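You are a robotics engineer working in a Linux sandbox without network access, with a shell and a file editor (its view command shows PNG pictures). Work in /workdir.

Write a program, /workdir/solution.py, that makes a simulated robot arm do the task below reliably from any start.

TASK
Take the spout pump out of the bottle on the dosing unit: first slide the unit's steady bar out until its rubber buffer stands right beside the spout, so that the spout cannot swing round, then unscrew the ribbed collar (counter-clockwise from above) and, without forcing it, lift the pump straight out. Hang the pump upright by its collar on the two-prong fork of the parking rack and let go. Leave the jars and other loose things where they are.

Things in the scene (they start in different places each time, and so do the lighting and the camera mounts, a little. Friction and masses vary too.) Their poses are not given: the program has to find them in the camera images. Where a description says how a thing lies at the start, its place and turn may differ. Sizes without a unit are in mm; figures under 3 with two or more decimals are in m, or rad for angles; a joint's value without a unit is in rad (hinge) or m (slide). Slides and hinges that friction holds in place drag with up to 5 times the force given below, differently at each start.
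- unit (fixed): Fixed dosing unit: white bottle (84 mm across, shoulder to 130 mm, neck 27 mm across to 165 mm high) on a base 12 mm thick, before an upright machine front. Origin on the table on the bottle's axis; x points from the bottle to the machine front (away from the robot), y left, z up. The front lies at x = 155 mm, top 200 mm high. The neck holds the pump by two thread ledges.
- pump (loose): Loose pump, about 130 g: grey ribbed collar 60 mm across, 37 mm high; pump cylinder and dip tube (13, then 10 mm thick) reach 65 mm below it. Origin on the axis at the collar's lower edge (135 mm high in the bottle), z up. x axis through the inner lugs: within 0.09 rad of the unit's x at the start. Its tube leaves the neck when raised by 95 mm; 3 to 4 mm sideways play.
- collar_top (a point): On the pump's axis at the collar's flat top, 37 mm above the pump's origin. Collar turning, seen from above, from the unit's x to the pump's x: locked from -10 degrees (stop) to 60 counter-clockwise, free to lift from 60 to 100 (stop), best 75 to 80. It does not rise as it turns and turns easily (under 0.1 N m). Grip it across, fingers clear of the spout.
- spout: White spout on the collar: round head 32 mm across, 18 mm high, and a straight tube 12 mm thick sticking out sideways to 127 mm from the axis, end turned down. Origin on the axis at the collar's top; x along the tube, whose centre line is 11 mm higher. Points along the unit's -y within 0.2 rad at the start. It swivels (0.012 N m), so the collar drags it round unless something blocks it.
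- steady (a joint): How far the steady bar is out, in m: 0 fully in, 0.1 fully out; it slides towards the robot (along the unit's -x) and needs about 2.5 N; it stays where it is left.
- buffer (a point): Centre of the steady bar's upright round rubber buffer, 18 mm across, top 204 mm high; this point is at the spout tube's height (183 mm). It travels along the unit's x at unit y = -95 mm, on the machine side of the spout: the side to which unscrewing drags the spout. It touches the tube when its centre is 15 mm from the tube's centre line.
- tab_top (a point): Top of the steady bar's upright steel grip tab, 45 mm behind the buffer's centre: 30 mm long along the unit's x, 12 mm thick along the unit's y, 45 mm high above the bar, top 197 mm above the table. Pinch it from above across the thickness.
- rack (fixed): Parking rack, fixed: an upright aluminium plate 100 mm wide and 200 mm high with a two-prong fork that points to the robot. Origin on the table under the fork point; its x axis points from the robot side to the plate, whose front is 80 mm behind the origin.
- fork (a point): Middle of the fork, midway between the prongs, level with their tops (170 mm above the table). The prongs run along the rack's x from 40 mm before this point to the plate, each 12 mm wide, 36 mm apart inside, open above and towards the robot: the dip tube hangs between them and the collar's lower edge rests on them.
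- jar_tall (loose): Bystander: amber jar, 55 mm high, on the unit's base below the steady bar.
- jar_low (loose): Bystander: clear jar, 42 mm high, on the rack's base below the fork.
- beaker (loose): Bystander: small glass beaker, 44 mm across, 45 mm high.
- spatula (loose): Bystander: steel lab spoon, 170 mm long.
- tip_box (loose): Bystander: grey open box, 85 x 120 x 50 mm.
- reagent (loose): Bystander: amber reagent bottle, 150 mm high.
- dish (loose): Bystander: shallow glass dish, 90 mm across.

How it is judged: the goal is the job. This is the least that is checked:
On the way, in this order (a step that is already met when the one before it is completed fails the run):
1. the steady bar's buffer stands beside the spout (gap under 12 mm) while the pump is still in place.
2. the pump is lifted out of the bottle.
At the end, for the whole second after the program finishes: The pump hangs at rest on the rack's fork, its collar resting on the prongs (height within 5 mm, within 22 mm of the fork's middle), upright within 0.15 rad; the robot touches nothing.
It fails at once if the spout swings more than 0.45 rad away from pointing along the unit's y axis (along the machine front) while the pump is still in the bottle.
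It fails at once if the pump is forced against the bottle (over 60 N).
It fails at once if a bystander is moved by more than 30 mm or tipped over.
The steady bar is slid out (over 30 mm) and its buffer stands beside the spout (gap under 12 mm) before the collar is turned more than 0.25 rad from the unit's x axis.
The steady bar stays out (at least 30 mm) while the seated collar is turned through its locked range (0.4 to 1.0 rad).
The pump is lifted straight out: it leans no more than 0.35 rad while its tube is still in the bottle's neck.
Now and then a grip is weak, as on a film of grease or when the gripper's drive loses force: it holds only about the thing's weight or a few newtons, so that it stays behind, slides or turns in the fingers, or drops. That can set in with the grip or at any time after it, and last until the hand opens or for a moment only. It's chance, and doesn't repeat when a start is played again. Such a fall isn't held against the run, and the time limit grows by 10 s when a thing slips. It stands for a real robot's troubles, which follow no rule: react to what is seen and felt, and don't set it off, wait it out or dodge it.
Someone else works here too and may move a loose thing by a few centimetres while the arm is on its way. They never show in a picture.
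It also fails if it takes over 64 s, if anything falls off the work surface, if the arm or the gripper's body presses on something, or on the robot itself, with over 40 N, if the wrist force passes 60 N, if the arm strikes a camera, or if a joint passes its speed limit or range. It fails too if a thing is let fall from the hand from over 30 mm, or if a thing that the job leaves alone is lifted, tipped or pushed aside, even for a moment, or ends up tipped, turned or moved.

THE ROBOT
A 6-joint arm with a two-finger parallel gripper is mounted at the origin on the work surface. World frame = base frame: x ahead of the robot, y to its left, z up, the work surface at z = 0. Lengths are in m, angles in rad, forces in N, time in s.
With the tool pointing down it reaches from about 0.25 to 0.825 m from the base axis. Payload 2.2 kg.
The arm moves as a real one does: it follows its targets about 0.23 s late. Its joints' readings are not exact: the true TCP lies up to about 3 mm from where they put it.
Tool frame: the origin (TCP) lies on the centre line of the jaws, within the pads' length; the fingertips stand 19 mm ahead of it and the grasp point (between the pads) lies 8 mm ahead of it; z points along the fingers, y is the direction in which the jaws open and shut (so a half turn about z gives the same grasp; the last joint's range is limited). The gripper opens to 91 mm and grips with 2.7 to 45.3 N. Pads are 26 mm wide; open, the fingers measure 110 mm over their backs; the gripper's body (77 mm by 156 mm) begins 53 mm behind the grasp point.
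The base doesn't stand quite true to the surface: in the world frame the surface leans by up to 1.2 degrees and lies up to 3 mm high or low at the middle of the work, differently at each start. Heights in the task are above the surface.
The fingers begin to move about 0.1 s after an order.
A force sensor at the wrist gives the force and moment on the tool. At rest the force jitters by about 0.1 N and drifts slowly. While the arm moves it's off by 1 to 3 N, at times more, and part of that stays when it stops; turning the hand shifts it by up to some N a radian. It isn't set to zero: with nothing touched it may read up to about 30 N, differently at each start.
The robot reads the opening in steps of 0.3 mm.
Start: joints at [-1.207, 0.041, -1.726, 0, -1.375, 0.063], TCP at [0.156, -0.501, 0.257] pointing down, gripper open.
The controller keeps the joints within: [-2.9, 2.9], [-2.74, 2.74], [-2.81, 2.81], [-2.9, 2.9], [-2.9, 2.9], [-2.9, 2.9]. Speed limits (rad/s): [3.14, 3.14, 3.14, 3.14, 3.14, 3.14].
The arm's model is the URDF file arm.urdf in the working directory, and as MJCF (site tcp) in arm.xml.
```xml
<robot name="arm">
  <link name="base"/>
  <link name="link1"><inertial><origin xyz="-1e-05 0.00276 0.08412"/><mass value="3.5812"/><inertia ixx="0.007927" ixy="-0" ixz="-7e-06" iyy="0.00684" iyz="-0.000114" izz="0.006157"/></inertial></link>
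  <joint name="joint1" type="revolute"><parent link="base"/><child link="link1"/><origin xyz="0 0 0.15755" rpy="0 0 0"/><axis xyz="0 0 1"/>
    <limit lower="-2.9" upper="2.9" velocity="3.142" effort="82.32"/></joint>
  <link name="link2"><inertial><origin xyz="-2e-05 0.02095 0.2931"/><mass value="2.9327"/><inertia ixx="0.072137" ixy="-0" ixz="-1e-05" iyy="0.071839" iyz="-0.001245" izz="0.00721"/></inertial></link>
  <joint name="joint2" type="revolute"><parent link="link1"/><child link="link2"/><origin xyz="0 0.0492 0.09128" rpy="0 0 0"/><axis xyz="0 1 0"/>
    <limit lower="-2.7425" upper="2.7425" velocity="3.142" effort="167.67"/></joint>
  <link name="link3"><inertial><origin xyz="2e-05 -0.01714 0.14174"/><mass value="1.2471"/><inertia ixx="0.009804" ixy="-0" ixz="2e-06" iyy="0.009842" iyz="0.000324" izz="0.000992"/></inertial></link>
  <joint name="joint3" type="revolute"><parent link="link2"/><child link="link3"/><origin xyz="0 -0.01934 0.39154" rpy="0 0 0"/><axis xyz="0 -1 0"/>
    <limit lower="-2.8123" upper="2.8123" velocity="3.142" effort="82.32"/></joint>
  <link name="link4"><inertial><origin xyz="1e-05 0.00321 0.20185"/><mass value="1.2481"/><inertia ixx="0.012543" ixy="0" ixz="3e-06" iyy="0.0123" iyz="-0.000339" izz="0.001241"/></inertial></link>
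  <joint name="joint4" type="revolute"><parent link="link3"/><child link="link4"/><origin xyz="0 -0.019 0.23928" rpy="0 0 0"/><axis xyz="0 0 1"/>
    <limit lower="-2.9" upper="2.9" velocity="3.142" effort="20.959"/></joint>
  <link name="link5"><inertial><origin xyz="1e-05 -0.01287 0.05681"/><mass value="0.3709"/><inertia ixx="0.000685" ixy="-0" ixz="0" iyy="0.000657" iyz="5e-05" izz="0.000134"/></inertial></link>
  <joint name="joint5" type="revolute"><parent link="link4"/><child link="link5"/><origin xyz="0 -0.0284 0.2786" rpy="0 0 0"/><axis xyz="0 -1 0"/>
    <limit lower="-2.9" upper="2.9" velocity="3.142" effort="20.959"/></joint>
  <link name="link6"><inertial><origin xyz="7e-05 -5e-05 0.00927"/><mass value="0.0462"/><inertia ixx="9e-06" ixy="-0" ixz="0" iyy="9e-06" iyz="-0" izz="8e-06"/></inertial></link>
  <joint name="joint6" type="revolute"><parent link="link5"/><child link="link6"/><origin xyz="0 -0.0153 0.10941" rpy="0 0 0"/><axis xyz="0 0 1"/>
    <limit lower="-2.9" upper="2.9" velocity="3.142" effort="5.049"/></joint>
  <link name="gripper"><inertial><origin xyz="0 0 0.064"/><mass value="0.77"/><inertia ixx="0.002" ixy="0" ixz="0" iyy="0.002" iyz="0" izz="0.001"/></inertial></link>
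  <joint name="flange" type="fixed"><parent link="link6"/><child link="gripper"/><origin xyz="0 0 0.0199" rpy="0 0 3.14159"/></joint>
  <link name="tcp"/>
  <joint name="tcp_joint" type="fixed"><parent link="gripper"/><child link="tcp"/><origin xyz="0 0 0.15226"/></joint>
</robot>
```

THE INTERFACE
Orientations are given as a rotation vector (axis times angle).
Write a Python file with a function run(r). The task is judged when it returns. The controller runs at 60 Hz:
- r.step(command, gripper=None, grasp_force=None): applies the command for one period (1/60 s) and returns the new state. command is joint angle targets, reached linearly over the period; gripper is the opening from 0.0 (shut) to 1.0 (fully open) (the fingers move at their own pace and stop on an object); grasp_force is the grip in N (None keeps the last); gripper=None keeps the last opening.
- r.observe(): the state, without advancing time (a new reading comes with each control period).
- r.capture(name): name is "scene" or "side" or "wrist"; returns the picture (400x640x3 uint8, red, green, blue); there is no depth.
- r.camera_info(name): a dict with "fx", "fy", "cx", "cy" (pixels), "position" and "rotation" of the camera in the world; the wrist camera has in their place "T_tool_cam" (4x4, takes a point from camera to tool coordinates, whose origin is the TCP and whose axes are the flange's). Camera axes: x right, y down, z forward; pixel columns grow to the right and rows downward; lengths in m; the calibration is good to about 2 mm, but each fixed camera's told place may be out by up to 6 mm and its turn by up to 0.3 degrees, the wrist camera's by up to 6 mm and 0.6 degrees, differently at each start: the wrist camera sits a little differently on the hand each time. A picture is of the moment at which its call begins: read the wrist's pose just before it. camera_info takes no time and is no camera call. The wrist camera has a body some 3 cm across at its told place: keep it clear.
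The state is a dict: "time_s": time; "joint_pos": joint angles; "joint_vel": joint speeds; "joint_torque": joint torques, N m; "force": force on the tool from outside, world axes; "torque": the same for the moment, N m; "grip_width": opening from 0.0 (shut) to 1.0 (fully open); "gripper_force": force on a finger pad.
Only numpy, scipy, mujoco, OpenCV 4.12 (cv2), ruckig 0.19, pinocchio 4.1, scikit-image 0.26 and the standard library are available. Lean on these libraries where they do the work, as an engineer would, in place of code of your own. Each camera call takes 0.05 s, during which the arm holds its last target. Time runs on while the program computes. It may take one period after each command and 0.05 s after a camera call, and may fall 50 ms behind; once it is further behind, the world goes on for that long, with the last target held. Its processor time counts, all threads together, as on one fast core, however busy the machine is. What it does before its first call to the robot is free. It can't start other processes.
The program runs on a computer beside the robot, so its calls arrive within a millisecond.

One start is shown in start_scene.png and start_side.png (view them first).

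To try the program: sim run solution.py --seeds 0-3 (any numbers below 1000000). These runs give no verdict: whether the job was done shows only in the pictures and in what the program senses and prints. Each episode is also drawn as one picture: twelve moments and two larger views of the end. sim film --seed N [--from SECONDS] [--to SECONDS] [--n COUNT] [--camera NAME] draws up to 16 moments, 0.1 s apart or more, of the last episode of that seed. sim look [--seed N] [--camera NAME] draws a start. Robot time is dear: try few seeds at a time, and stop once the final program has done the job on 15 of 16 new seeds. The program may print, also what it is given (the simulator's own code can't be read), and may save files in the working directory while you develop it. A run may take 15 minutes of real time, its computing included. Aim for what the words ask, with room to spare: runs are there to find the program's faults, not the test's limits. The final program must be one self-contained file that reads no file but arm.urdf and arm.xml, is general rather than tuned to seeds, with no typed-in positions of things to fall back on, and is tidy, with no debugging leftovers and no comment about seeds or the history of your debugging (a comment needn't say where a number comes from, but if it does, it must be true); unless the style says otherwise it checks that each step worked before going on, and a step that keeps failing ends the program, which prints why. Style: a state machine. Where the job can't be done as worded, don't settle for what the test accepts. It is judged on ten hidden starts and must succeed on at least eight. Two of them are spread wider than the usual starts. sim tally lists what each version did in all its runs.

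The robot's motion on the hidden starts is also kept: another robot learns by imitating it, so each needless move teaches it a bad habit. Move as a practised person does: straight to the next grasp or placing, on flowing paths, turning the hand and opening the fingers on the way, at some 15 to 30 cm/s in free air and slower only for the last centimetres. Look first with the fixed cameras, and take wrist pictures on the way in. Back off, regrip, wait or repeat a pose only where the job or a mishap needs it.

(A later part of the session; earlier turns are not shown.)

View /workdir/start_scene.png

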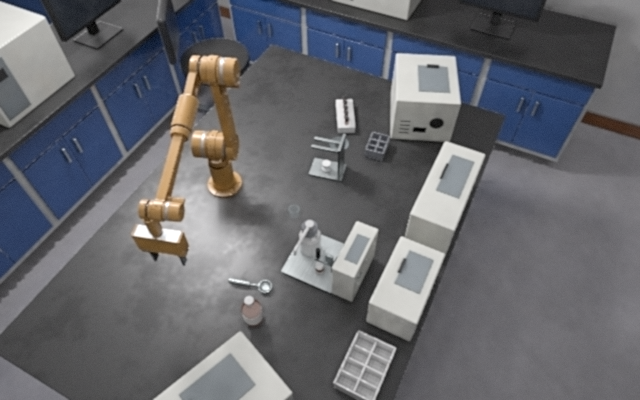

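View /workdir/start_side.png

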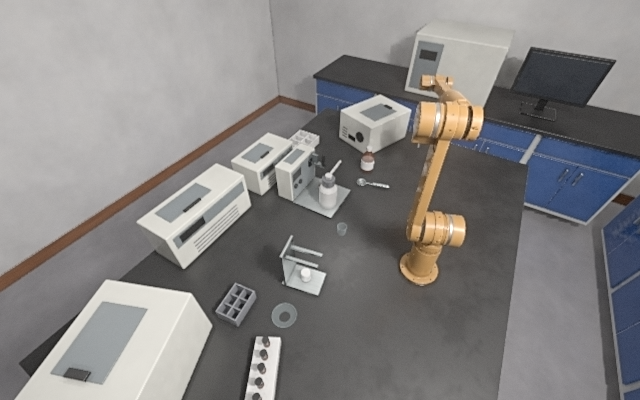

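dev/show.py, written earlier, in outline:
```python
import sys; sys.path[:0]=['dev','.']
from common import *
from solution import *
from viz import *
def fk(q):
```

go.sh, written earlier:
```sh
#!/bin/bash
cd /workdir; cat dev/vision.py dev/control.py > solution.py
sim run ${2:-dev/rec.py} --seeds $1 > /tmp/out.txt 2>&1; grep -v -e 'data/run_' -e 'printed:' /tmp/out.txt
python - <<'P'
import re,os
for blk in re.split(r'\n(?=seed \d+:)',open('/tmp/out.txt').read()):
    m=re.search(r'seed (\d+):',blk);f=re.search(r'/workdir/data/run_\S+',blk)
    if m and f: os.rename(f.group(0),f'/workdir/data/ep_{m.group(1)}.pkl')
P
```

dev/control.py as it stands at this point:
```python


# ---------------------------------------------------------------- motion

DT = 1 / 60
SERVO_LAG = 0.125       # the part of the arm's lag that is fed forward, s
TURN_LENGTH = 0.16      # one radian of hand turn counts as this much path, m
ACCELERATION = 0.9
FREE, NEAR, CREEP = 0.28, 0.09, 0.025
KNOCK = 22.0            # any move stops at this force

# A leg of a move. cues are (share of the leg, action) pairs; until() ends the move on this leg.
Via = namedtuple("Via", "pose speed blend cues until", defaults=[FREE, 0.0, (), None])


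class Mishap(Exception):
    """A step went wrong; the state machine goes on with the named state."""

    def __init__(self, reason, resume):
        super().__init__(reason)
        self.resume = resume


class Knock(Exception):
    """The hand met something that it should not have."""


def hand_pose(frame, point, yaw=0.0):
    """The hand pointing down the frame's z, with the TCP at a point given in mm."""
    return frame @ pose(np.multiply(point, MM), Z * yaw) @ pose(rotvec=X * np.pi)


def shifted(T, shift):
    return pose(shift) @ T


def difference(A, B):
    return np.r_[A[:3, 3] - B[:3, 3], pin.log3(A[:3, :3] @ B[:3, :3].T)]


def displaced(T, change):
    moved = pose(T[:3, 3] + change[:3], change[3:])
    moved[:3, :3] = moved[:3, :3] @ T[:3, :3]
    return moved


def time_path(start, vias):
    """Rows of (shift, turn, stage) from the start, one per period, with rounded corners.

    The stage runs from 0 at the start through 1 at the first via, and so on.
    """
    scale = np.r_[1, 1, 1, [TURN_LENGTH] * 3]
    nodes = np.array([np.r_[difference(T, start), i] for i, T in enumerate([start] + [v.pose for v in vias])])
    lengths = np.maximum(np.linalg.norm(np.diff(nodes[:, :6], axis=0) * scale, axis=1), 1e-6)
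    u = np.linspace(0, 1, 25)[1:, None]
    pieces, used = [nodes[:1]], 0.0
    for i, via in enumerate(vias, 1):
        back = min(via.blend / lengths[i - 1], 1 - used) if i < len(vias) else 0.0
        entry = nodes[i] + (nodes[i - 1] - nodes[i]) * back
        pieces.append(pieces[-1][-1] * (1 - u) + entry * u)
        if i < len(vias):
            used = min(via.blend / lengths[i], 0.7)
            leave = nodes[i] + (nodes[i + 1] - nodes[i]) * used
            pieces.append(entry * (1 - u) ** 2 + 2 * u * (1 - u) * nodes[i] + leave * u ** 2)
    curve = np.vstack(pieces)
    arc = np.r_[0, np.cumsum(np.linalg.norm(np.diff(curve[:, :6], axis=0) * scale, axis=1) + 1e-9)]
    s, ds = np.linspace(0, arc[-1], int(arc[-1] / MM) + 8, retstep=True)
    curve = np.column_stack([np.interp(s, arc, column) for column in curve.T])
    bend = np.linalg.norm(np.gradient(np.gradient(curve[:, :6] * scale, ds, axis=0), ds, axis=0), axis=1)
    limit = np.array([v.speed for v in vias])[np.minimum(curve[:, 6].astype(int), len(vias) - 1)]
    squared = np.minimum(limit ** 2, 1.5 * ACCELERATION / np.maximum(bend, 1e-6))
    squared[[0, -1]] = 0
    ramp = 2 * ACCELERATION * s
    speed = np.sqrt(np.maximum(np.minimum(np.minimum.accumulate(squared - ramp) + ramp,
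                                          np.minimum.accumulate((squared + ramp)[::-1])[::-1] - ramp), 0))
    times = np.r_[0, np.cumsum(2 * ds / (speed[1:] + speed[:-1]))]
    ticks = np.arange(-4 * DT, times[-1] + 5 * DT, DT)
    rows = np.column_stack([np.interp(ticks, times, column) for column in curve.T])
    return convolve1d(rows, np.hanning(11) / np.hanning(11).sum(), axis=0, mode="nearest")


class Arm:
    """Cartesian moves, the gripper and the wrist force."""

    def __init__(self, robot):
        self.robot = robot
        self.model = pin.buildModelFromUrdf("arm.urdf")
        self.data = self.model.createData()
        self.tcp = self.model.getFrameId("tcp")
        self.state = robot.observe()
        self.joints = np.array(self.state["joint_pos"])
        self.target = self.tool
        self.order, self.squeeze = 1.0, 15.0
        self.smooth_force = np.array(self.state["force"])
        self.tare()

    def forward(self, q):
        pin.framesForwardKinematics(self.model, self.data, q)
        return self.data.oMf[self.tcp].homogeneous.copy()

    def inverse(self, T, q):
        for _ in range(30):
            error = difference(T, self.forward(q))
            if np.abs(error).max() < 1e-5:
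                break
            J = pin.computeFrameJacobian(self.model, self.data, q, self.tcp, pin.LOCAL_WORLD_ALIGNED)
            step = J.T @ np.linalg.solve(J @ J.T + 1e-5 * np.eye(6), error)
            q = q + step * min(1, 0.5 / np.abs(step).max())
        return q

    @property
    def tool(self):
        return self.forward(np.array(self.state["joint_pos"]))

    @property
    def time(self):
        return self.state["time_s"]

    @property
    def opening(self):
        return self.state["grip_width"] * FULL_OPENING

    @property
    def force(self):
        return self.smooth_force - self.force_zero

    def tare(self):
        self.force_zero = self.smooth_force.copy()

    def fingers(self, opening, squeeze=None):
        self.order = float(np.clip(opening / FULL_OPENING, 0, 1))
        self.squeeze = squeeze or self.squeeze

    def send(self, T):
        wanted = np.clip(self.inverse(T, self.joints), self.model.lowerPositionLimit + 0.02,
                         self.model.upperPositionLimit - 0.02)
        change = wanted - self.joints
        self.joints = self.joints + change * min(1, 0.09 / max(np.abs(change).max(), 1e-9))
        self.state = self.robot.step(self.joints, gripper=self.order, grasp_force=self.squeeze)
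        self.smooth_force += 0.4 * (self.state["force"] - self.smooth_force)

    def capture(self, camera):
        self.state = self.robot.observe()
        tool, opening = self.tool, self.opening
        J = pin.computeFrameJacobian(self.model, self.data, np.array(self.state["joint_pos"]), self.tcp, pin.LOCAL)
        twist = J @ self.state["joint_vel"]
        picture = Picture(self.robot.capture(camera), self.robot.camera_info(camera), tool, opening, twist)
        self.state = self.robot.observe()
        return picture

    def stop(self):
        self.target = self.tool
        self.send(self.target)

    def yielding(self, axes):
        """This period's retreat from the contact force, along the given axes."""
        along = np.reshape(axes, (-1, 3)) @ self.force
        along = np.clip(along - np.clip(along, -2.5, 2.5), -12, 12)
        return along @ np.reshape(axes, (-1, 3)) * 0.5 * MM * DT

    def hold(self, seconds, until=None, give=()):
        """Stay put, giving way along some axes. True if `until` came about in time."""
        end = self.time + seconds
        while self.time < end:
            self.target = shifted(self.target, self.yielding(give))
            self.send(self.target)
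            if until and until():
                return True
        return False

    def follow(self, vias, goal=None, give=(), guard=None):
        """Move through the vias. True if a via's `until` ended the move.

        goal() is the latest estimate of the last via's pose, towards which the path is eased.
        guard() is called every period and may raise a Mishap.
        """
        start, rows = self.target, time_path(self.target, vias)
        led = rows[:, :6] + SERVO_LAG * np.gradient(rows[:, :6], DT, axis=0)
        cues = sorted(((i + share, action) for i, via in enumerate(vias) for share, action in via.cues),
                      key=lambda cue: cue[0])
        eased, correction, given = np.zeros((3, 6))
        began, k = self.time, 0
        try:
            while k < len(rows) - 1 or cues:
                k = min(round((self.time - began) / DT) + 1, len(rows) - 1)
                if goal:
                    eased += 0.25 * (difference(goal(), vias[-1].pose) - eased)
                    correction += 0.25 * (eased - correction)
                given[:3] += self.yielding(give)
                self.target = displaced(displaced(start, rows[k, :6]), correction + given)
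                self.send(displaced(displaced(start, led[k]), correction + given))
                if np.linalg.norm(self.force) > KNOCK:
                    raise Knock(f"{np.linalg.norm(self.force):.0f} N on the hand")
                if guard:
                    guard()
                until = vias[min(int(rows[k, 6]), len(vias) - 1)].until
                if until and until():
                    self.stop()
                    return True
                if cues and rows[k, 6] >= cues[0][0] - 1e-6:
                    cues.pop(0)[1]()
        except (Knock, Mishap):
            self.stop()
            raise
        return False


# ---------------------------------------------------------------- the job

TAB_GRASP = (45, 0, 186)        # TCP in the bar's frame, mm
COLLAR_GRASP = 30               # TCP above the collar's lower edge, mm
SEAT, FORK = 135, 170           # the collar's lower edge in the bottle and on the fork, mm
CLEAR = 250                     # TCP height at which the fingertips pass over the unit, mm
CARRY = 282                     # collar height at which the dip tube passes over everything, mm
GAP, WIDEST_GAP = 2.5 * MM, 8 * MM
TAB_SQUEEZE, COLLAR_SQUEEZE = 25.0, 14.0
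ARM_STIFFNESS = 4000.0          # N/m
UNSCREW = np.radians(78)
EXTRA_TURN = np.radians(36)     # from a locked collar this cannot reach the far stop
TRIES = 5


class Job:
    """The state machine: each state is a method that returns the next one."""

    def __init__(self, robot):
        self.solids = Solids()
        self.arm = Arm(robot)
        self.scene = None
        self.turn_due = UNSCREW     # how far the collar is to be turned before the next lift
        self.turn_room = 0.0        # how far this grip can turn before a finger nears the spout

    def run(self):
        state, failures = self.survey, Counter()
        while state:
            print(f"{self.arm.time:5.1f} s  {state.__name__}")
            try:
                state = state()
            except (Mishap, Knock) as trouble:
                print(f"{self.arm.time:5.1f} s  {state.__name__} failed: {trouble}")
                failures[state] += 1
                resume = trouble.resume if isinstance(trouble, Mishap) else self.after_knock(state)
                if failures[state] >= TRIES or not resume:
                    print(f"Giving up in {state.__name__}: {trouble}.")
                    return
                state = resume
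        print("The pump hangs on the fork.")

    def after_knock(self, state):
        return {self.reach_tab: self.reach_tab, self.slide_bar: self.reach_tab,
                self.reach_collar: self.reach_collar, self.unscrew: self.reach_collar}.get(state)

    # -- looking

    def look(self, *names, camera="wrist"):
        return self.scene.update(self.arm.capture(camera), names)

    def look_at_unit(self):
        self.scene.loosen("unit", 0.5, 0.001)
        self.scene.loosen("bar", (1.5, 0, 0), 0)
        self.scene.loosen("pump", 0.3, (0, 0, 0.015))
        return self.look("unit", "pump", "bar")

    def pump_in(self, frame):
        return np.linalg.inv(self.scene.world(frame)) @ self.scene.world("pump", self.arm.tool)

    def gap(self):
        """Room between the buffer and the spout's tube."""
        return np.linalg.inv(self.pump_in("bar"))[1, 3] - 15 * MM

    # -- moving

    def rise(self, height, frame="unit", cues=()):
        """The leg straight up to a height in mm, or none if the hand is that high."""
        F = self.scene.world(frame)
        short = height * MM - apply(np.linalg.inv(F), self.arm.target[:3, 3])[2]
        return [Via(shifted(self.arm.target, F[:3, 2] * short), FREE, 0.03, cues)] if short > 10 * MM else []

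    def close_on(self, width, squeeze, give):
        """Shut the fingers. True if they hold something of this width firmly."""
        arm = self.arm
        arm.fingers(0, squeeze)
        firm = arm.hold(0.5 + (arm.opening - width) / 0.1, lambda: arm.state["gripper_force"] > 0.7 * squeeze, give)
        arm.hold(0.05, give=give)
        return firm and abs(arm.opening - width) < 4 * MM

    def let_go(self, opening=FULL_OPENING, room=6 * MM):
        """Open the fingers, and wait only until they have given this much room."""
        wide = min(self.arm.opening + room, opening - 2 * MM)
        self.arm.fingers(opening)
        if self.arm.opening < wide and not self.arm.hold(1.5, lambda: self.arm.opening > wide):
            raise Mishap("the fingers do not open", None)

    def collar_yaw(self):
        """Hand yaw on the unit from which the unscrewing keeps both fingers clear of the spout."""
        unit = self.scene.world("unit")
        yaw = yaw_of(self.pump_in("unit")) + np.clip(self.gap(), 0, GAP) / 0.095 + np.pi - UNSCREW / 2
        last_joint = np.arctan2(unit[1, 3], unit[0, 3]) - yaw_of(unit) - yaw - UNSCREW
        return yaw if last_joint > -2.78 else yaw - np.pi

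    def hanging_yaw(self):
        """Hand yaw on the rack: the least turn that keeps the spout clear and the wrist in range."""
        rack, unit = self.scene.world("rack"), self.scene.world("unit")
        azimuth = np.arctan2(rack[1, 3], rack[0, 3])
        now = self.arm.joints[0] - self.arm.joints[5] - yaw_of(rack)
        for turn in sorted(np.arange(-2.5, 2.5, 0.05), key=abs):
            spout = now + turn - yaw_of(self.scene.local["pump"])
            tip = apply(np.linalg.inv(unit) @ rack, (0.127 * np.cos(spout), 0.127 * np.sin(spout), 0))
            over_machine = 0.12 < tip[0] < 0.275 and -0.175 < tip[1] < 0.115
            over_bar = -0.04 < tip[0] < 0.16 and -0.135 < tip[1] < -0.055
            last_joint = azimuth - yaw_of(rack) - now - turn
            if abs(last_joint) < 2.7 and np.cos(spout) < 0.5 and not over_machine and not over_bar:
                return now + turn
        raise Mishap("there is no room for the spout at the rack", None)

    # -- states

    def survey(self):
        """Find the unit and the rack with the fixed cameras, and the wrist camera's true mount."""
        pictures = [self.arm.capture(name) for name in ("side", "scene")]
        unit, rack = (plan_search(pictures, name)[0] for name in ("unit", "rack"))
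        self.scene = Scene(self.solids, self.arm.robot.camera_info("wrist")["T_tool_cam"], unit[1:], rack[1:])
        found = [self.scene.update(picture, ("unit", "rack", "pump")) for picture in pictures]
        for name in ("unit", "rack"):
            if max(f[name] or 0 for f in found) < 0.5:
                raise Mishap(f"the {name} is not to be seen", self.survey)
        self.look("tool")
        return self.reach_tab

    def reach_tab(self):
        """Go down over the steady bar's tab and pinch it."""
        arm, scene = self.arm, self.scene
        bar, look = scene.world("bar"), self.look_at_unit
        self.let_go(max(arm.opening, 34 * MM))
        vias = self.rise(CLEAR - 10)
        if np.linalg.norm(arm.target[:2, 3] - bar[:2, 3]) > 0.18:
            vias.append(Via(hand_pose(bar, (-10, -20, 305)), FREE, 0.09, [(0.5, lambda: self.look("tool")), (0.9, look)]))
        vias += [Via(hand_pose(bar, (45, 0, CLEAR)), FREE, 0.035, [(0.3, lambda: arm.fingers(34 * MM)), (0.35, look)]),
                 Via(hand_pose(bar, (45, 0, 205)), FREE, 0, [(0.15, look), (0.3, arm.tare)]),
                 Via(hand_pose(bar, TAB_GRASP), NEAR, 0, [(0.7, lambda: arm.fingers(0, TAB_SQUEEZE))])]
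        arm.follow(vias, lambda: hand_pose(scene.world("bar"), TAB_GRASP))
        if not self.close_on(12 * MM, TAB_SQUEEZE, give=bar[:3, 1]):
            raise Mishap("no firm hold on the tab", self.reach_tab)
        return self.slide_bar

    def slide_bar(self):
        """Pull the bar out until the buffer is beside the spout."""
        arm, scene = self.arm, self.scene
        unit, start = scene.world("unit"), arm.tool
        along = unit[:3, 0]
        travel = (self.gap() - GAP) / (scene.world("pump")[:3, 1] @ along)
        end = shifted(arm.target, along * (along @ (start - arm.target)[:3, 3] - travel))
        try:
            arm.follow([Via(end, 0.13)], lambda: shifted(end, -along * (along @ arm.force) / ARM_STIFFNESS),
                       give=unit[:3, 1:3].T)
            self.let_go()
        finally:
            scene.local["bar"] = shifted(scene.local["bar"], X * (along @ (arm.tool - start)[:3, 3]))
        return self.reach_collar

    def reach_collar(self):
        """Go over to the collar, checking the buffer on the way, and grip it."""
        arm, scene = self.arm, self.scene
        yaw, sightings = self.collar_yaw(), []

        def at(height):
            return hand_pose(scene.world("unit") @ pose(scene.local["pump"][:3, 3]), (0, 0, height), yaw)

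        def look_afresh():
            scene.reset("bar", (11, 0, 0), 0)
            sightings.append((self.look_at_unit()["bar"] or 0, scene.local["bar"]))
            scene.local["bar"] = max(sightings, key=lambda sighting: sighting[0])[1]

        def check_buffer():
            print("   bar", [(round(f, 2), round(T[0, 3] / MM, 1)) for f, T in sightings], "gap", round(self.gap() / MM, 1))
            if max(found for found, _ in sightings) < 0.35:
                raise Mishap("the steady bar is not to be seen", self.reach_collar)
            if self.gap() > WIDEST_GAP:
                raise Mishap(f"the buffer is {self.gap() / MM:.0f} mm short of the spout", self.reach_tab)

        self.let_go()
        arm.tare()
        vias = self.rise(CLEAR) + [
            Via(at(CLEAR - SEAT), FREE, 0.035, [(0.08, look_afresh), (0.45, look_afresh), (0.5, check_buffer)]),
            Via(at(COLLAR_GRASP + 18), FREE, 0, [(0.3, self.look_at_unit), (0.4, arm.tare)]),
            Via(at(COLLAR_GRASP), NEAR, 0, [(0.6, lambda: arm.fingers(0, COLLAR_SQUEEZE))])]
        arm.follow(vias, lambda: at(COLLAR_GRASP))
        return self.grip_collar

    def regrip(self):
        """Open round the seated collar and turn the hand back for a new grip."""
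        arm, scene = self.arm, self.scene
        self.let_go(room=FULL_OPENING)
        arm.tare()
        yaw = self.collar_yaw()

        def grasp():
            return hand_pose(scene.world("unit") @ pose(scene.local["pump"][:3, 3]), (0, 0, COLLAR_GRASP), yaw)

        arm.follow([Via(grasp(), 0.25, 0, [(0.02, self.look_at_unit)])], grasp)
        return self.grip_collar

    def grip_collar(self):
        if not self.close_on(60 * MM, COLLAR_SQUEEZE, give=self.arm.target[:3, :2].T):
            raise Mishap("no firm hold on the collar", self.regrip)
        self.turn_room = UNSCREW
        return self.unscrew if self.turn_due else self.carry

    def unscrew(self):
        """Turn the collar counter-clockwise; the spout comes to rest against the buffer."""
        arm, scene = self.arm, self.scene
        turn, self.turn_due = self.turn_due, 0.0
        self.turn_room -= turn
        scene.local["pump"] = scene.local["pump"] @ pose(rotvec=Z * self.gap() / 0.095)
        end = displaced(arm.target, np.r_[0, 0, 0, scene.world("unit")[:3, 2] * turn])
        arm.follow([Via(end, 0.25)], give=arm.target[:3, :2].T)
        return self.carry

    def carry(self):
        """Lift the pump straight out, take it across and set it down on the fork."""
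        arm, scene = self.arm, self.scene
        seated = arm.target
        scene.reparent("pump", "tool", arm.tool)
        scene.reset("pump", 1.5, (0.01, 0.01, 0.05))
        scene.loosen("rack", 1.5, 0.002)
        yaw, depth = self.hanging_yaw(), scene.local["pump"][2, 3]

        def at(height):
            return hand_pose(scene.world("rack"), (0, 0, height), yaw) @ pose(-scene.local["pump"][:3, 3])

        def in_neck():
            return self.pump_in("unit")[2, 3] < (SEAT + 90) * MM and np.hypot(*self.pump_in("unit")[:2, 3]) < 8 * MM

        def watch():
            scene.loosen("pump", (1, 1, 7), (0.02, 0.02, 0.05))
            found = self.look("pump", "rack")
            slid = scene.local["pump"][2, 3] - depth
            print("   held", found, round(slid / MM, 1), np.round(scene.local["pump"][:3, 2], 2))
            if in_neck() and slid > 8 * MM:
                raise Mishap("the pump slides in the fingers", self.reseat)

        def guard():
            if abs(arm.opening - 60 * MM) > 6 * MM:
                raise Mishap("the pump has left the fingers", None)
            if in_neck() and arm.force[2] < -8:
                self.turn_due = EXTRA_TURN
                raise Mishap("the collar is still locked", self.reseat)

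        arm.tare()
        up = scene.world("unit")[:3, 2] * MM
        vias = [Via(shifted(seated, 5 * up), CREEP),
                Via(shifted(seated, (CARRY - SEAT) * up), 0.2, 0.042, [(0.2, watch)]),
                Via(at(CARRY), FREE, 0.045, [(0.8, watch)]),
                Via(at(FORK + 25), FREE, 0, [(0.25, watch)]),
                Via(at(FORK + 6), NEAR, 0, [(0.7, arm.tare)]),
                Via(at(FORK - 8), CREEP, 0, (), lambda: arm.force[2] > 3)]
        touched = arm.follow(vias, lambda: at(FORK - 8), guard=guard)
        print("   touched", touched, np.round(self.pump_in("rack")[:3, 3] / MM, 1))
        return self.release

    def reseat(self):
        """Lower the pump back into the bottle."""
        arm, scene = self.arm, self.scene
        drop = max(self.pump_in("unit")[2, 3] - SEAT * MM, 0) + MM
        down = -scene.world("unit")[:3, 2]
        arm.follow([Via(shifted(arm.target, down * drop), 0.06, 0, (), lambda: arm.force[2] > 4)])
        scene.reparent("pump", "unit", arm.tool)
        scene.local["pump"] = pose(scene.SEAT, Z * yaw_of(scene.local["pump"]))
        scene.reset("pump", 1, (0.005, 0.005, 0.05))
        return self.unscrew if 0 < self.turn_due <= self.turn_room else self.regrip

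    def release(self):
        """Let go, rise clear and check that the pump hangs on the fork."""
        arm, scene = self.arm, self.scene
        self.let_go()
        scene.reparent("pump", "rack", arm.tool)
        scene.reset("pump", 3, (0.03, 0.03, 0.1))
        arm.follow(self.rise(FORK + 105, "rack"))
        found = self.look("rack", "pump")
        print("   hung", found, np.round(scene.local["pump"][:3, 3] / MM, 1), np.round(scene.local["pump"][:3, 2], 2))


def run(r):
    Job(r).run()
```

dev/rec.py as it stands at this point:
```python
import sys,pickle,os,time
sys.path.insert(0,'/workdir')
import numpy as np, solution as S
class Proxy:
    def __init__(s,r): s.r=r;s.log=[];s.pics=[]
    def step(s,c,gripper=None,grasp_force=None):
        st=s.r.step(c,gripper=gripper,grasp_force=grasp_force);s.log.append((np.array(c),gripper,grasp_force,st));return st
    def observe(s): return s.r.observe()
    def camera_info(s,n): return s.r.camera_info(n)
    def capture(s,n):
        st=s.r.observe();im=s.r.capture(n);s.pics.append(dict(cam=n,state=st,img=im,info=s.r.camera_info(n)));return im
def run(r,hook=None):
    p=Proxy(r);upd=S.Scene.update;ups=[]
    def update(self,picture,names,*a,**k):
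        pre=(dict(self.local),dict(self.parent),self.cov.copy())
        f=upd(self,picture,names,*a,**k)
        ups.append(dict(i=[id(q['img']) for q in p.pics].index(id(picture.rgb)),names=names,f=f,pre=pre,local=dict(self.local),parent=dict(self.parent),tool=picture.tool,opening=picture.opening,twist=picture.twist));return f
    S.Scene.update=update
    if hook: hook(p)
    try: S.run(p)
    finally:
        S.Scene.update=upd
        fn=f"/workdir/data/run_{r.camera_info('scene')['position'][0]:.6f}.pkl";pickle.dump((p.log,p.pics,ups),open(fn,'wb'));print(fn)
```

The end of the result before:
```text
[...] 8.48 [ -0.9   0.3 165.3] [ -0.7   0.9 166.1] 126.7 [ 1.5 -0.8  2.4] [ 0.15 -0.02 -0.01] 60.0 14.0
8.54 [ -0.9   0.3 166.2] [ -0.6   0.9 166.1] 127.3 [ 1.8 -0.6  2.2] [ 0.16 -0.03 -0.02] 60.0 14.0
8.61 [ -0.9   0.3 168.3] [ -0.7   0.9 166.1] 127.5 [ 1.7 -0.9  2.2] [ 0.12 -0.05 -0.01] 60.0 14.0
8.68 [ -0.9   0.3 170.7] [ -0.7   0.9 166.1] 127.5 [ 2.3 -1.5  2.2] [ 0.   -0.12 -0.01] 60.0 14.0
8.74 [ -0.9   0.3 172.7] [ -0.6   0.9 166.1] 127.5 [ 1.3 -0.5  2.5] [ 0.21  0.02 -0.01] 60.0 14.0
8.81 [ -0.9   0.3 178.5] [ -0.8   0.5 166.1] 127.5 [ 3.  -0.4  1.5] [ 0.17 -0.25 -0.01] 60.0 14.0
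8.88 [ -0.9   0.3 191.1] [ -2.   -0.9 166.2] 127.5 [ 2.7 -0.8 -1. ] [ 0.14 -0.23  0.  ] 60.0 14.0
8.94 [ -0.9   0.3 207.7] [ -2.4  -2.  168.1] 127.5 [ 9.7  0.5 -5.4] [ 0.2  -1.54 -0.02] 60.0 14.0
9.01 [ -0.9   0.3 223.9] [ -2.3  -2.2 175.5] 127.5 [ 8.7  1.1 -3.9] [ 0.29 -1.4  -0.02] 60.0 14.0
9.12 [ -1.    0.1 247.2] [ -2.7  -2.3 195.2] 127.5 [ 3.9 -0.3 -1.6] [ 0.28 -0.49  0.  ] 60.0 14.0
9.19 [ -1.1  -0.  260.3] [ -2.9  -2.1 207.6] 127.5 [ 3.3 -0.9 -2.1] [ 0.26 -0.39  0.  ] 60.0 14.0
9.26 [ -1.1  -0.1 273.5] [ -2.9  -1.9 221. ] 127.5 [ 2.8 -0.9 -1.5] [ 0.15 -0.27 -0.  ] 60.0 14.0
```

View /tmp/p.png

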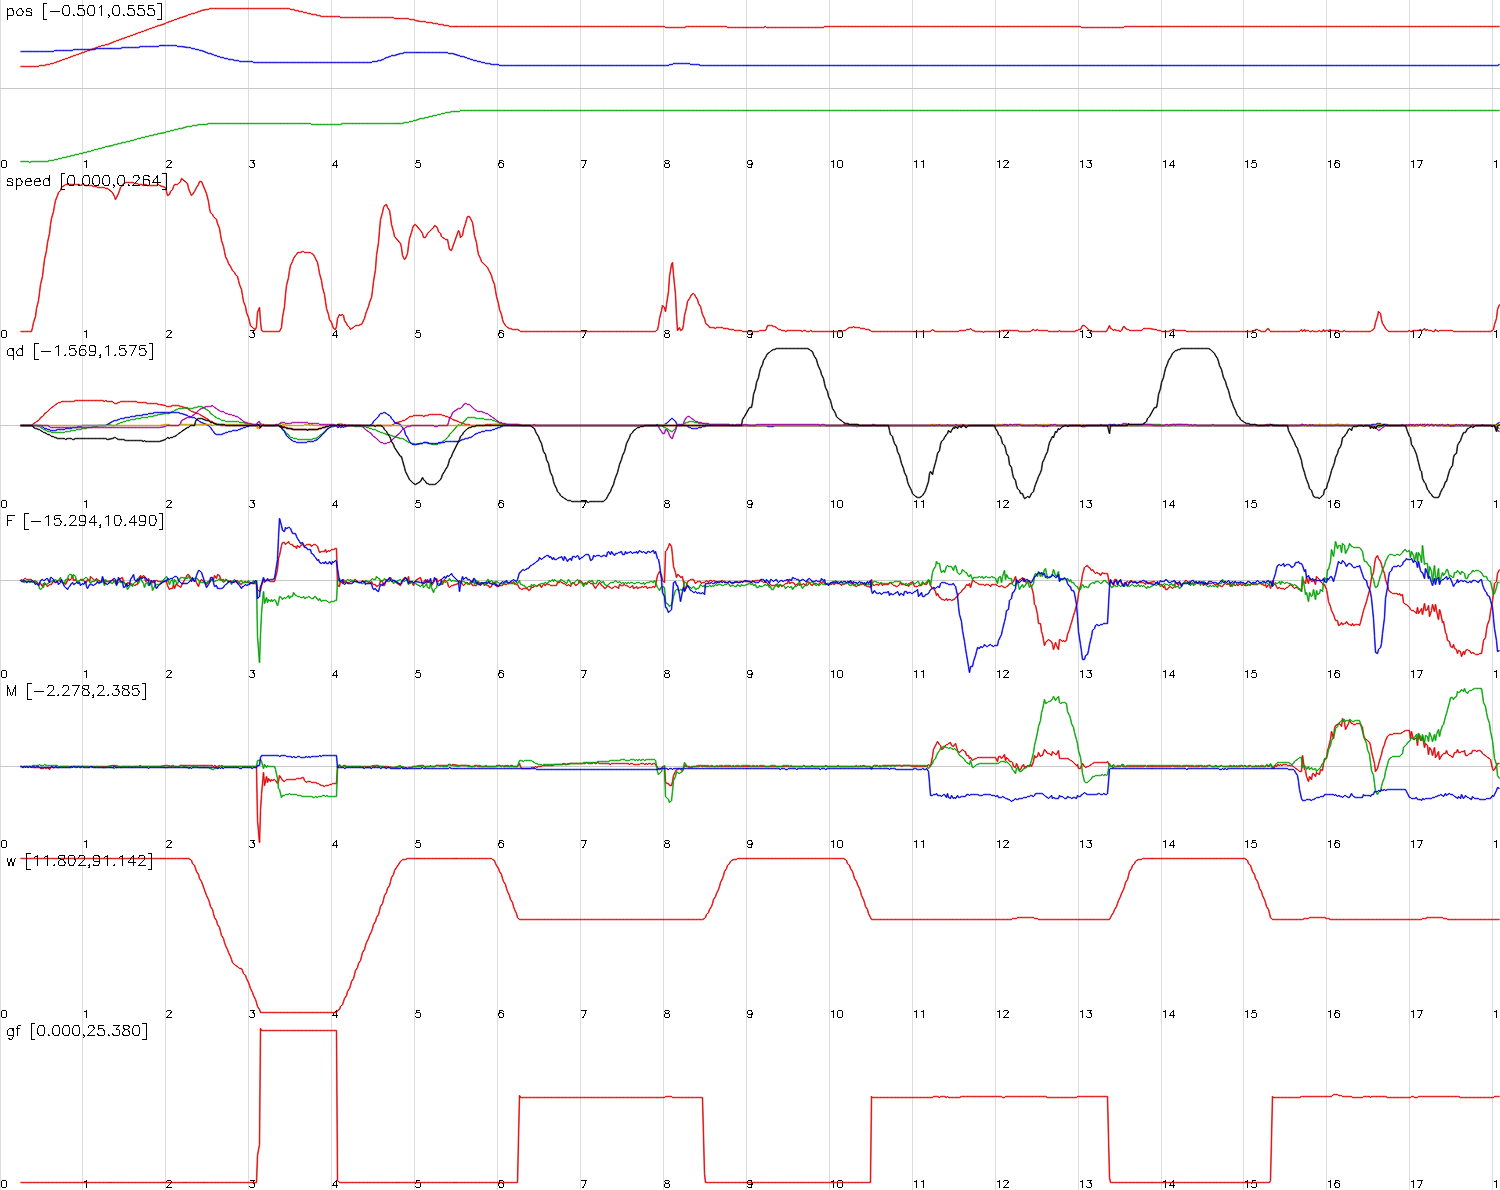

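```bash
cd /workdir; cat > dev/t_fric.py <<'E'
import sys; sys.path[:0]=['dev','.']
from show import *
from scipy import signal
log,pics,ups=pickle.load(open(f'data/ep_{sys.argv[1]}.pkl','rb'))
t=np.array([l[3]['time_s'] for l in log]);c=np.array([l[0] for l in log]);q=np.array([l[3]['joint_pos'] for l in log]);qd=np.array([l[3]['joint_vel'] for l in log])
tt=np.arange(t[0],t[-1],1/600);ts=np.sort(np.r_[t,t[1:]-1/60+1e-6]);cs=np.array([np.r_[c[0,j],np.c_[c[:-1,j],c[1:,j]].ravel()] for j in range(6)]).T
Y=np.array([np.interp(t,tt,signal.lsim(([1],np.polymul([.121,1],[.072,1])),np.interp(tt-.028,ts,cs[:,j])-c[0,j],tt-tt[0])[1]+c[0,j]) for j in range(6)]).T
ser=[]
for j in (0,1,2,4): ser+=[(f'err{j+1} mrad (red), vel*10',np.c_[(Y-q)[:,j]*1000,qd[:,j]*10])]
cv2.imwrite('/tmp/p.png',plot(t,ser,H=280))
E
python dev/t_fric.py 0
```

View /tmp/p.png

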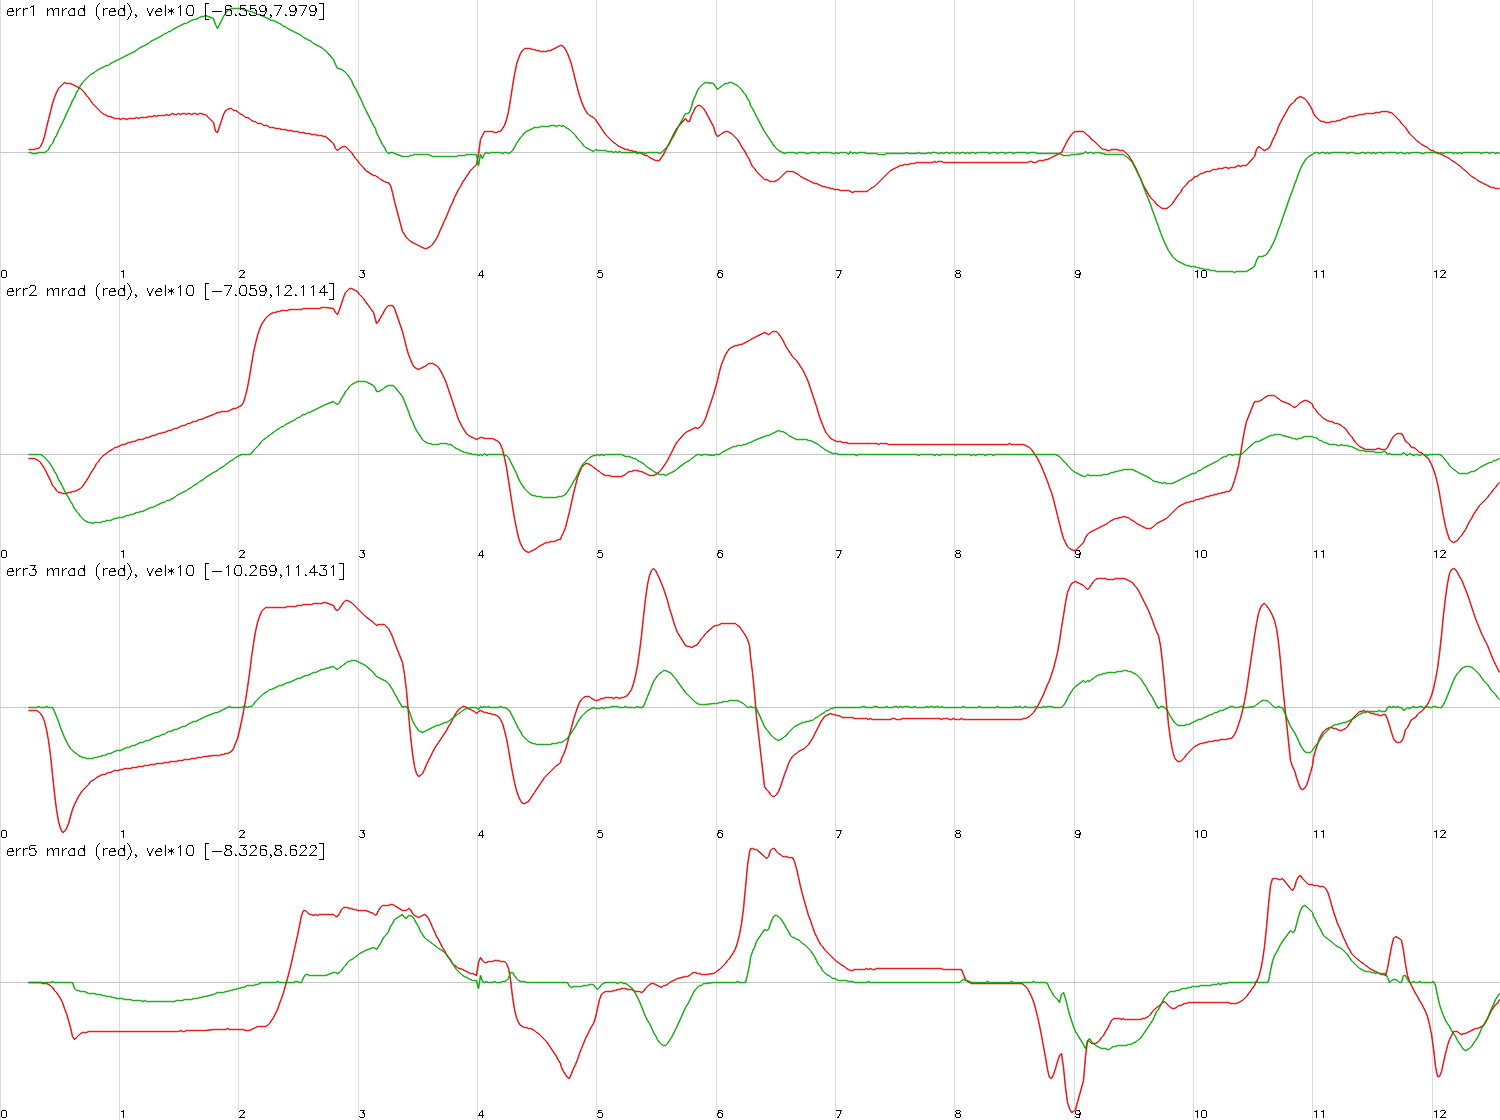

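```bash
cd /workdir; cat > dev/t_fric2.py <<'E'
import sys; sys.path[:0]=['dev','.']
from show import *
from scipy import signal
for seed in sys.argv[1:]:
    log,pics,ups=pickle.load(open(f'data/ep_{seed}.pkl','rb'))
    t=np.array([l[3]['time_s'] for l in log]);c=np.array([l[0] for l in log]);q=np.array([l[3]['joint_pos'] for l in log]);qd=np.array([l[3]['joint_vel'] for l in log]);f=np.array([l[3]['force'] for l in log])
    tt=np.arange(t[0],t[-1],1/600);ts=np.sort(np.r_[t,t[1:]-1/60+1e-6]);cs=np.array([np.r_[c[0,j],np.c_[c[:-1,j],c[1:,j]].ravel()] for j in range(6)]).T
    Y=np.array([np.interp(t,tt,signal.lsim(([1],np.polymul([.121,1],[.072,1])),np.interp(tt-.028,ts,cs[:,j])-c[0,j],tt-tt[0])[1]+c[0,j]) for j in range(6)]).T
    p=np.array([fk(x)[:3,3] for x in q]);w=np.array([l[3]['grip_width'] for l in log])*91;gf=np.array([l[3]['gripper_force'] for l in log])
    held=(abs(w-60)<2)&(gf>5);k0=np.argmax(held);ok=held&(p[:,2]>p[k0,2]+.006)
    if not ok.any(): continue
    k=np.argmax(ok);U=np.linalg.inv(ups[8]['local']['unit']);P=apply(U,p)*1000;az=np.arctan2(p[k,1],p[k,0])+yaw_of(U);rad=np.array([np.cos(az),np.sin(az),0])
    idx=[np.argmax(held&(p[:,2]>p[k0,2]+h)) for h in (.002,.01,.03,.06,.09)];idx=[i for i in idx if i]
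    F0=f[k0-8:k0-3].mean(0);seg=slice(k-40,idx[-1]+1)
    print(seed,'r',np.hypot(*p[k,:2]).round(2),'err',((Y-q)[k]*1000).round(1),'qd',qd[k].round(2),'radial',((P[idx]-P[k0])@rad).round(1),'tang',((P[idx]-P[k0])@np.cross(Z,rad)).round(1),'Flat',np.hypot(*(f[seg]-F0)[:,:2].T).max().round(1),'Fz',(f[seg]-F0)[:,2].min().round(1))
E
python dev/t_fric2.py 0 1 2 3 4 5 6 7 19 20 21
```

```text
0 r 0.46 err [ 1.1 -6.9 10.3  0.1 -8.3  0.4] qd [-0.01 -0.12  0.15  0.   -0.28  0.  ] radial [-3.  -3.1 -3.5 -3.5 -3.4] tang [-1.7 -1.7 -1.5 -1.2 -1.4] Flat 10.1 Fz -5.6
1 r 0.48 err [-0.6 -7.   9.9  0.1 -8.5 -0.1] qd [ 0.   -0.11  0.16  0.   -0.29  0.  ] radial [-2.6 -2.7 -3.2 -2.7 -2.1] tang [ 0.2  0.3  0.2  0.  -0.1] Flat 8.4 Fz -5.8
2 r 0.42 err [ 0.3 -5.5  9.9 -0.5 -4.4  0.4] qd [-0.01 -0.14  0.18  0.   -0.33  0.  ] radial [-3.9 -3.9 -2.8 -2.4 -2.3] tang [-1.4 -1.4 -1.3 -1.1 -1. ] Flat 2.8 Fz -4.1
3 r 0.45 err [-0.8 -6.   9.6 -0.3 -7.4  0.3] qd [-0.   -0.13  0.14  0.   -0.27 -0.  ] radial [-3.  -2.8] tang [0.3 0.4] Flat 7.6 Fz -5.1
4 r 0.49 err [ 0.5 -6.6 10.6 -0.7 -6.2  0.4] qd [-0.01 -0.12  0.16  0.   -0.3   0.  ] radial [-3.7 -3.6 -5.5 -5.5 -5.8] tang [-1.5 -1.5 -2.9 -2.7 -2.6] Flat 11.9 Fz -9.2
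5 r 0.43 err [-0.8 -5.9  9.6 -0.1 -7.4  0.3] qd [ 0.   -0.12  0.16  0.   -0.28  0.  ] radial [-3.  -2.8] tang [0.1 0.3] Flat 8.7 Fz -5.7
6 r 0.59 err [ 0.2 -7.4 10.6 -0.8 -7.3  0.4] qd [-0.   -0.11  0.17 -0.   -0.3   0.  ] radial [-3.4 -3.3 -5.4 -5.4 -5.9] tang [-1.4 -1.3 -3.  -2.7 -3.3] Flat 13.4 Fz -10.4
7 r 0.47 err [-0.7 -6.4  9.6  0.1 -8.1  0.4] qd [ 0.   -0.11  0.14 -0.   -0.25 -0.  ] radial [-2.8 -2.7] tang [0.1 0.3] Flat 9.1 Fz -6.2
19 r 0.48 err [-1.  -5.3  9.4 -1.2 -2.2  0.4] qd [-0.   -0.14  0.18  0.   -0.3  -0.  ] radial [-4.4 -4.3 -2.4 -1.8 -2. ] tang [0.6 0.8 1.3 1.8 2.2] Flat 1.4 Fz -3.6
20 r 0.52 err [ -0.1  -6.8  10.1  -0.3 -10.3  -0. ] qd [-0.   -0.12  0.15 -0.   -0.28  0.  ] radial [-2.4 -2.4 -3.6 -3.6 -3.7] tang [-0.3 -0.3 -0.5 -0.6 -0.7] Flat 6.8 Fz -4.9
21 r 0.54 err [-0.7 -6.8 10.8 -0.3 -6.5  0.2] qd [ 0.   -0.12  0.18  0.   -0.31  0.  ] radial [-3.6 -3.6 -3.4 -2.6 -2.6] tang [-0.3 -0.3 -0.4 -0.5 -0.7] Flat 5.9 Fz -5.6
```

```bash
cd /workdir; python - <<'E'
s=open('dev/control.py').read()
def rep(a,b,n=1):
    global s
    assert s.count(a)>=1,a
    s=s.replace(a,b)
rep('TURN_LENGTH = 0.16 ','STICTION = np.array([1.5, 3.2, 5.0, 1.0, 2.8, 0.0]) * 1e-3     # how far friction holds each joint back\nTURN_LENGTH = 0.16 ')
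a=s.index('    def send(');b=s.index('    def capture(')
s=s[:a]+'''    def send(self, ahead=None):
        """One period towards the target, with friction and (given a pose further ahead) lag fed forward."""
        joints = self.inverse(self.target, self.joints)
        self.heading = np.clip(self.heading + (joints - self.joints) / 0.4e-3, -1, 1)
        self.joints = joints
        self.drag += 0.25 * (self.heading - self.drag)
        wanted = joints if ahead is None else self.inverse(ahead, joints)
        wanted = wanted + STICTION * (2 * self.heading - self.drag)
        change = np.clip(wanted, self.model.lowerPositionLimit + 0.02, self.model.upperPositionLimit - 0.02) - self.command
        self.command = self.command + change * min(1, 0.09 / max(np.abs(change).max(), 1e-9))
        self.state = self.robot.step(self.command, gripper=self.order, grasp_force=self.squeeze)
        self.wrench += 0.4 * (np.r_[self.state["force"], self.state["torque"]] - self.wrench)

'''+s[b:]
rep('''        self.joints = np.array(self.state["joint_pos"])
''','''        self.joints = self.command = np.array(self.state["joint_pos"])
        self.heading, self.drag = np.zeros((2, 6))
''')
rep('self.smooth_force = np.array(self.state["force"])','self.wrench = np.r_[self.state["force"], self.state["torque"]]')
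rep('''        return self.smooth_force - self.force_zero
''','''        return (self.wrench - self.wrench_zero)[:3]

    @property
    def torque(self):
        return (self.wrench - self.wrench_zero)[3:]
''')
rep('self.force_zero = self.smooth_force.copy()','self.wrench_zero = self.wrench.copy()')
rep('self.send(self.target)','self.send()')
rep('''EXTRA_TURN = np.radians(36)     # from a locked collar this cannot reach the far stop
''','')
rep('TAB_SQUEEZE, COLLAR_SQUEEZE = 25.0, 14.0','TAB_SQUEEZE, COLLAR_SQUEEZE, LIGHT_SQUEEZE = 25.0, 14.0, 7.0')
rep('''        self.turn_due = UNSCREW     # how far the collar is to be turned before the next lift
        self.turn_room = 0.0        # how far this grip can turn before a finger nears the spout
''','''        self.turned = False
''')
a=s.index('    def grip_collar(');b=s.index('    def carry(')
s=s[:a]+'''    def grip_collar(self):
        squeeze = LIGHT_SQUEEZE if self.turned else COLLAR_SQUEEZE
        if not self.close_on(60 * MM, squeeze, give=np.eye(3)):
            raise Mishap("no firm hold on the collar", self.regrip)
        return self.unscrew

    def unscrew(self):
        """Turn the collar counter-clockwise; the spout comes to rest against the buffer.

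        After a slip the collar's angle is unknown, so the turn is slow and light and feels for the far stop.
        """
        arm, scene = self.arm, self.scene
        axis, again, self.turned = scene.world("unit")[:3, 2], self.turned, True
        scene.local["pump"] = scene.local["pump"] @ pose(rotvec=Z * self.gap() / 0.095)

        def turn(angle, speed, until=None):
            end = displaced(arm.target, np.r_[0, 0, 0, axis * angle])
            return arm.follow([Via(end, speed * TURN_LENGTH, 0, (), until)], give=np.eye(3))

        at_stop = turn(UNSCREW, 0.8 if again else 1.6, lambda: arm.torque @ axis < -0.24)
        arm.fingers(0, COLLAR_SQUEEZE)
        if at_stop or again:
            turn(-np.radians(18 if at_stop else 5), 1.0)
        return self.carry

'''+s[b:]
rep('''arm.force[2] < -8:
                self.turn_due = EXTRA_TURN
''','''arm.force[2] < -10:
''')
rep('''        arm.tare()
        up = ''','''        up = ''')
rep('return self.unscrew if 0 < self.turn_due <= self.turn_room else self.regrip','return self.regrip')
rep('''[(0.6, lambda: arm.fingers(0, COLLAR_SQUEEZE))]''','''[(0.6, lambda: arm.fingers(0, LIGHT_SQUEEZE))]''')
rep("round(T[0, 3] / MM, 1))","float(round(T[0, 3] / MM, 1)))")
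rep('''print("   held", found,''','''print("   held", {k: v and round(v, 2) for k, v in found.items()},''')
rep('''print("   hung", found,''','''print("   hung", {k: v and round(v, 2) for k, v in found.items()},''')
open('dev/control.py','w').write(s)
E
sed -i 's/^import numpy as np, solution as S/import numpy as np, solution as S\nnp.set_printoptions(suppress=True)/' dev/rec.py
python dev/show.py 2 | sed -n 3,12p; dev/go.sh 2-5;  python dev/t_fric2.py 2 3 4 5
```

```text
0.18 wrist {'tool': 0.83} U [359.7 231.1   1.5] -0.168 R [587.5 -72.2  -0.3] bar 81.0 P [  0.   -0.2 135. ] -1.534 view [0. 0. 0.]
1.68 wrist {'tool': 0.79} U [359.7 231.1   1.5] -0.168 R [587.5 -72.2  -0.3] bar 81.0 P [  0.   -0.2 135. ] -1.534 view [0. 0. 0.]
2.63 wrist {'unit': 0.83, 'pump': 0.73, 'bar': 0.66} U [354.8 228.8   0.6] -0.157 R [583.3 -73.7  -1.2] bar 82.4 P [ -0.5  -0.2 135. ] -1.548 view [ 0.1  0.1 -0. ]
2.95 wrist {'unit': 0.67, 'pump': 0.83, 'bar': 0.62} U [353.2 227.6   0.4] -0.156 R [582.4 -74.5  -1.2] bar 83.5 P [  0.1   0.  134.9] -1.537 view [ 0.5 -0.6  0.1]
3.2 wrist {'unit': 0.69, 'pump': None, 'bar': 0.81} U [354.4 225.9   0.7] -0.158 R [582.8 -75.1  -0.9] bar 82.4 P [  0.1   0.1 134.9] -1.539 view [-0.7 -0.4 -0.3]
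5.53 wrist {'unit': 0.76, 'pump': 0.73, 'bar': 0.49} U [355.  225.9   0.7] -0.155 R [583.  -74.9  -1.1] bar 22.7 P [ -0.5   0.4 135.4] -1.564 view [-0.2  0.1  0.3]
5.78 wrist {'unit': 0.79, 'pump': 0.82, 'bar': 0.65} U [355.  225.8   0.6] -0.155 R [582.9 -74.8  -1.2] bar 23.5 P [ -0.6   0.5 135.5] -1.558 view [0.  0.3 0. ]
6.25 wrist {'unit': 0.86, 'pump': 0.74, 'bar': 0.83} U [355.9 226.2   0.6] -0.156 R [583.2 -74.3  -1.2] bar 23.5 P [ -0.5   0.4 135.5] -1.551 view [-0.2 -0.2 -0.1]
8.9 wrist {'pump': 0.71, 'rack': None} U [355.9 226.2   0.6] -0.156 R [583.2 -74.3  -1.2] bar 23.5 P [-0.9  0.3 30.6] -2.514 view [0. 0. 0.]
10.52 wrist {'pump': 0.56, 'rack': 0.76} U [356.  226.    0.5] -0.156 R [582.6 -77.1  -1.2] bar 23.5 P [-0.5  0.4 30.4] -2.509 view [ 0.3  0.1 -0. ]
seed 2: ran (13.9 s, 0.08 s of it while the program computed)
  peaks (forces smoothed over 0.04 s; joint_speed as a share of its limit): {'wrist_N': 9.94, 'joint_speed': 0.51}
      0.0 s  survey
      0.2 s  reach_tab
      4.0 s  slide_bar
      5.0 s  reach_collar
       bar [(0.49, 17.0), (0.73, 17.7)] gap 1.8
      6.8 s  grip_collar
      7.1 s  unscrew
      8.4 s  carry
       held {'pump': 0.76, 'rack': None} 0.1 [-0. -0. -1.]
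       held {'pump': 0.6, 'rack': 0.86} -0.3 [-0.01  0.   -1.  ]
       held {'pump': 0.62, 'rack': 0.82} -0.6 [-0.  0. -1.]
       touched True [ -1.2  -0.1 170.8]
     11.6 s  release
       hung {'rack': 0.77, 'pump': 0.77} [ -0.9  -0.8 170. ] [-0.  0.  1.]
    The pump hangs on the fork.
seed 3: ran (13.22 s, 0.07 s of it while the program computed)
  peaks (forces smoothed over 0.04 s; joint_speed as a share of its limit): {'wrist_N': 13.61, 'joint_speed': 0.51}
      0.0 s  survey
      0.2 s  reach_tab
      3.2 s  slide_bar
      4.2 s  reach_collar
       bar [(0.66, 14.8), (0.51, 15.5)] gap 0.3
      6.0 s  grip_collar
      6.3 s  unscrew
      7.6 s  carry
       held {'pump': 0.73, 'rack': None} 0.5 [-0.  0. -1.]
       held {'pump': 0.64, 'rack': 0.76} 0.8 [-0.01 -0.   -1.  ]
       held {'pump': 0.67, 'rack': 0.79} 0.9 [-0.01  0.   -1.  ]
       touched True [ -0.7  -0.7 169.8]
     10.9 s  release
       hung {'rack': 0.8, 'pump': 0.66} [ -0.3  -0.5 168.1] [0. 0. 1.]
    The pump hangs on the fork.
seed 4: ran (14.73 s, 0.1 s of it while the program computed)
  peaks (forces smoothed over 0.04 s; joint_speed as a share of its limit): {'wrist_N': 9.69, 'joint_speed': 0.51}
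      0.0 s  survey
      0.2 s  reach_tab
      4.2 s  slide_bar
      5.2 s  reach_collar
       bar [(0.58, 19.1), (0.62, 21.1)] gap 1.4
      7.0 s  grip_collar
      7.3 s  unscrew
      8.6 s  carry
       held {'pump': 0.59, 'rack': None} -1.4 [-0. -0. -1.]
       held {'pump': 0.64, 'rack': None} 0.3 [-0.   -0.01 -1.  ]
       held {'pump': 0.66, 'rack': 0.86} -0.5 [ 0.   -0.01 -1.  ]
       touched True [ -1.2  -0.7 171.2]
     12.4 s  release
       hung {'rack': 0.79, 'pump': 0.76} [ -1.3  -1.2 169.8] [-0.   -0.01  1.  ]
    The pump hangs on the fork.
seed 5: ran (13.03 s, 0.07 s of it while the program computed)
  peaks (forces smoothed over 0.04 s; joint_speed as a share of its limit): {'wrist_N': 10.2, 'joint_speed': 0.51}
      0.0 s  survey
      0.2 s  reach_tab
      3.2 s  slide_bar
      4.2 s  reach_collar
       bar [(0.57, 21.5), (0.53, 22.2)] gap 1.1
      6.1 s  grip_collar
      6.3 s  unscrew
      7.6 s  carry
       held {'pump': 0.65, 'rack': None} -0.3 [ 0.  0. -1.]
       held {'pump': 0.62, 'rack': 0.82} -0.5 [-0. -0. -1.]
       held {'pump': 0.63, 'rack': 0.9} -0.7 [-0.  0. -1.]
       touched True [ -1.   -0.3 170.9]
     10.8 s  release
       hung {'rack': 0.8, 'pump': 0.76} [ -0.8   0.2 169.5] [0.01 0.   1.  ]
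    The pump hangs on the fork.
seed 2 drawn, picture: /workdir/pics/film_43_2.png
seed 3 drawn, picture: /workdir/pics/film_43_3.png
seed 4 drawn, picture: /workdir/pics/film_43_4.png
seed 5 drawn, picture: /workdir/pics/film_43_5.png
4 run
2 r 0.42 err [ 0.2 -4.5  7.6  0.2 -2.3  0.3] qd [ 0.   -0.08  0.1   0.   -0.14  0.  ] radial [-0.9  0.   1.7  2.4  3.2] tang [-0.3 -0.   0.5  0.4 -0.1] Flat 3.4 Fz -3.4
3 r 0.45 err [-0.5 -4.3  6.8  0.  -2.1  0.2] qd [ 0.   -0.06  0.06  0.   -0.1  -0.  ] radial [-0.1  0.8  2.1  2.8  3.7] tang [0.5 0.7 1.1 1.5 1.9] Flat 3.7 Fz -3.3
4 r 0.49 err [ 0.2 -5.5  8.9 -0.3 -2.7  0.3] qd [-0.   -0.07  0.1  -0.   -0.14 -0.  ] radial [-1.4 -0.2  1.6  2.3  2.8] tang [-0.5 -0.4 -0.1 -0.  -0.4] Flat 2.6 Fz -2.8
5 r 0.43 err [-0.5 -2.5  4.3  0.  -1.9  0.2] qd [-0.   -0.04  0.05  0.   -0.05 -0.  ] radial [-0.1  2.2  2.4  2.9  3.3] tang [0.3 0.6 1.1 1.3 0.9] Flat 1.8 Fz -2.7
```

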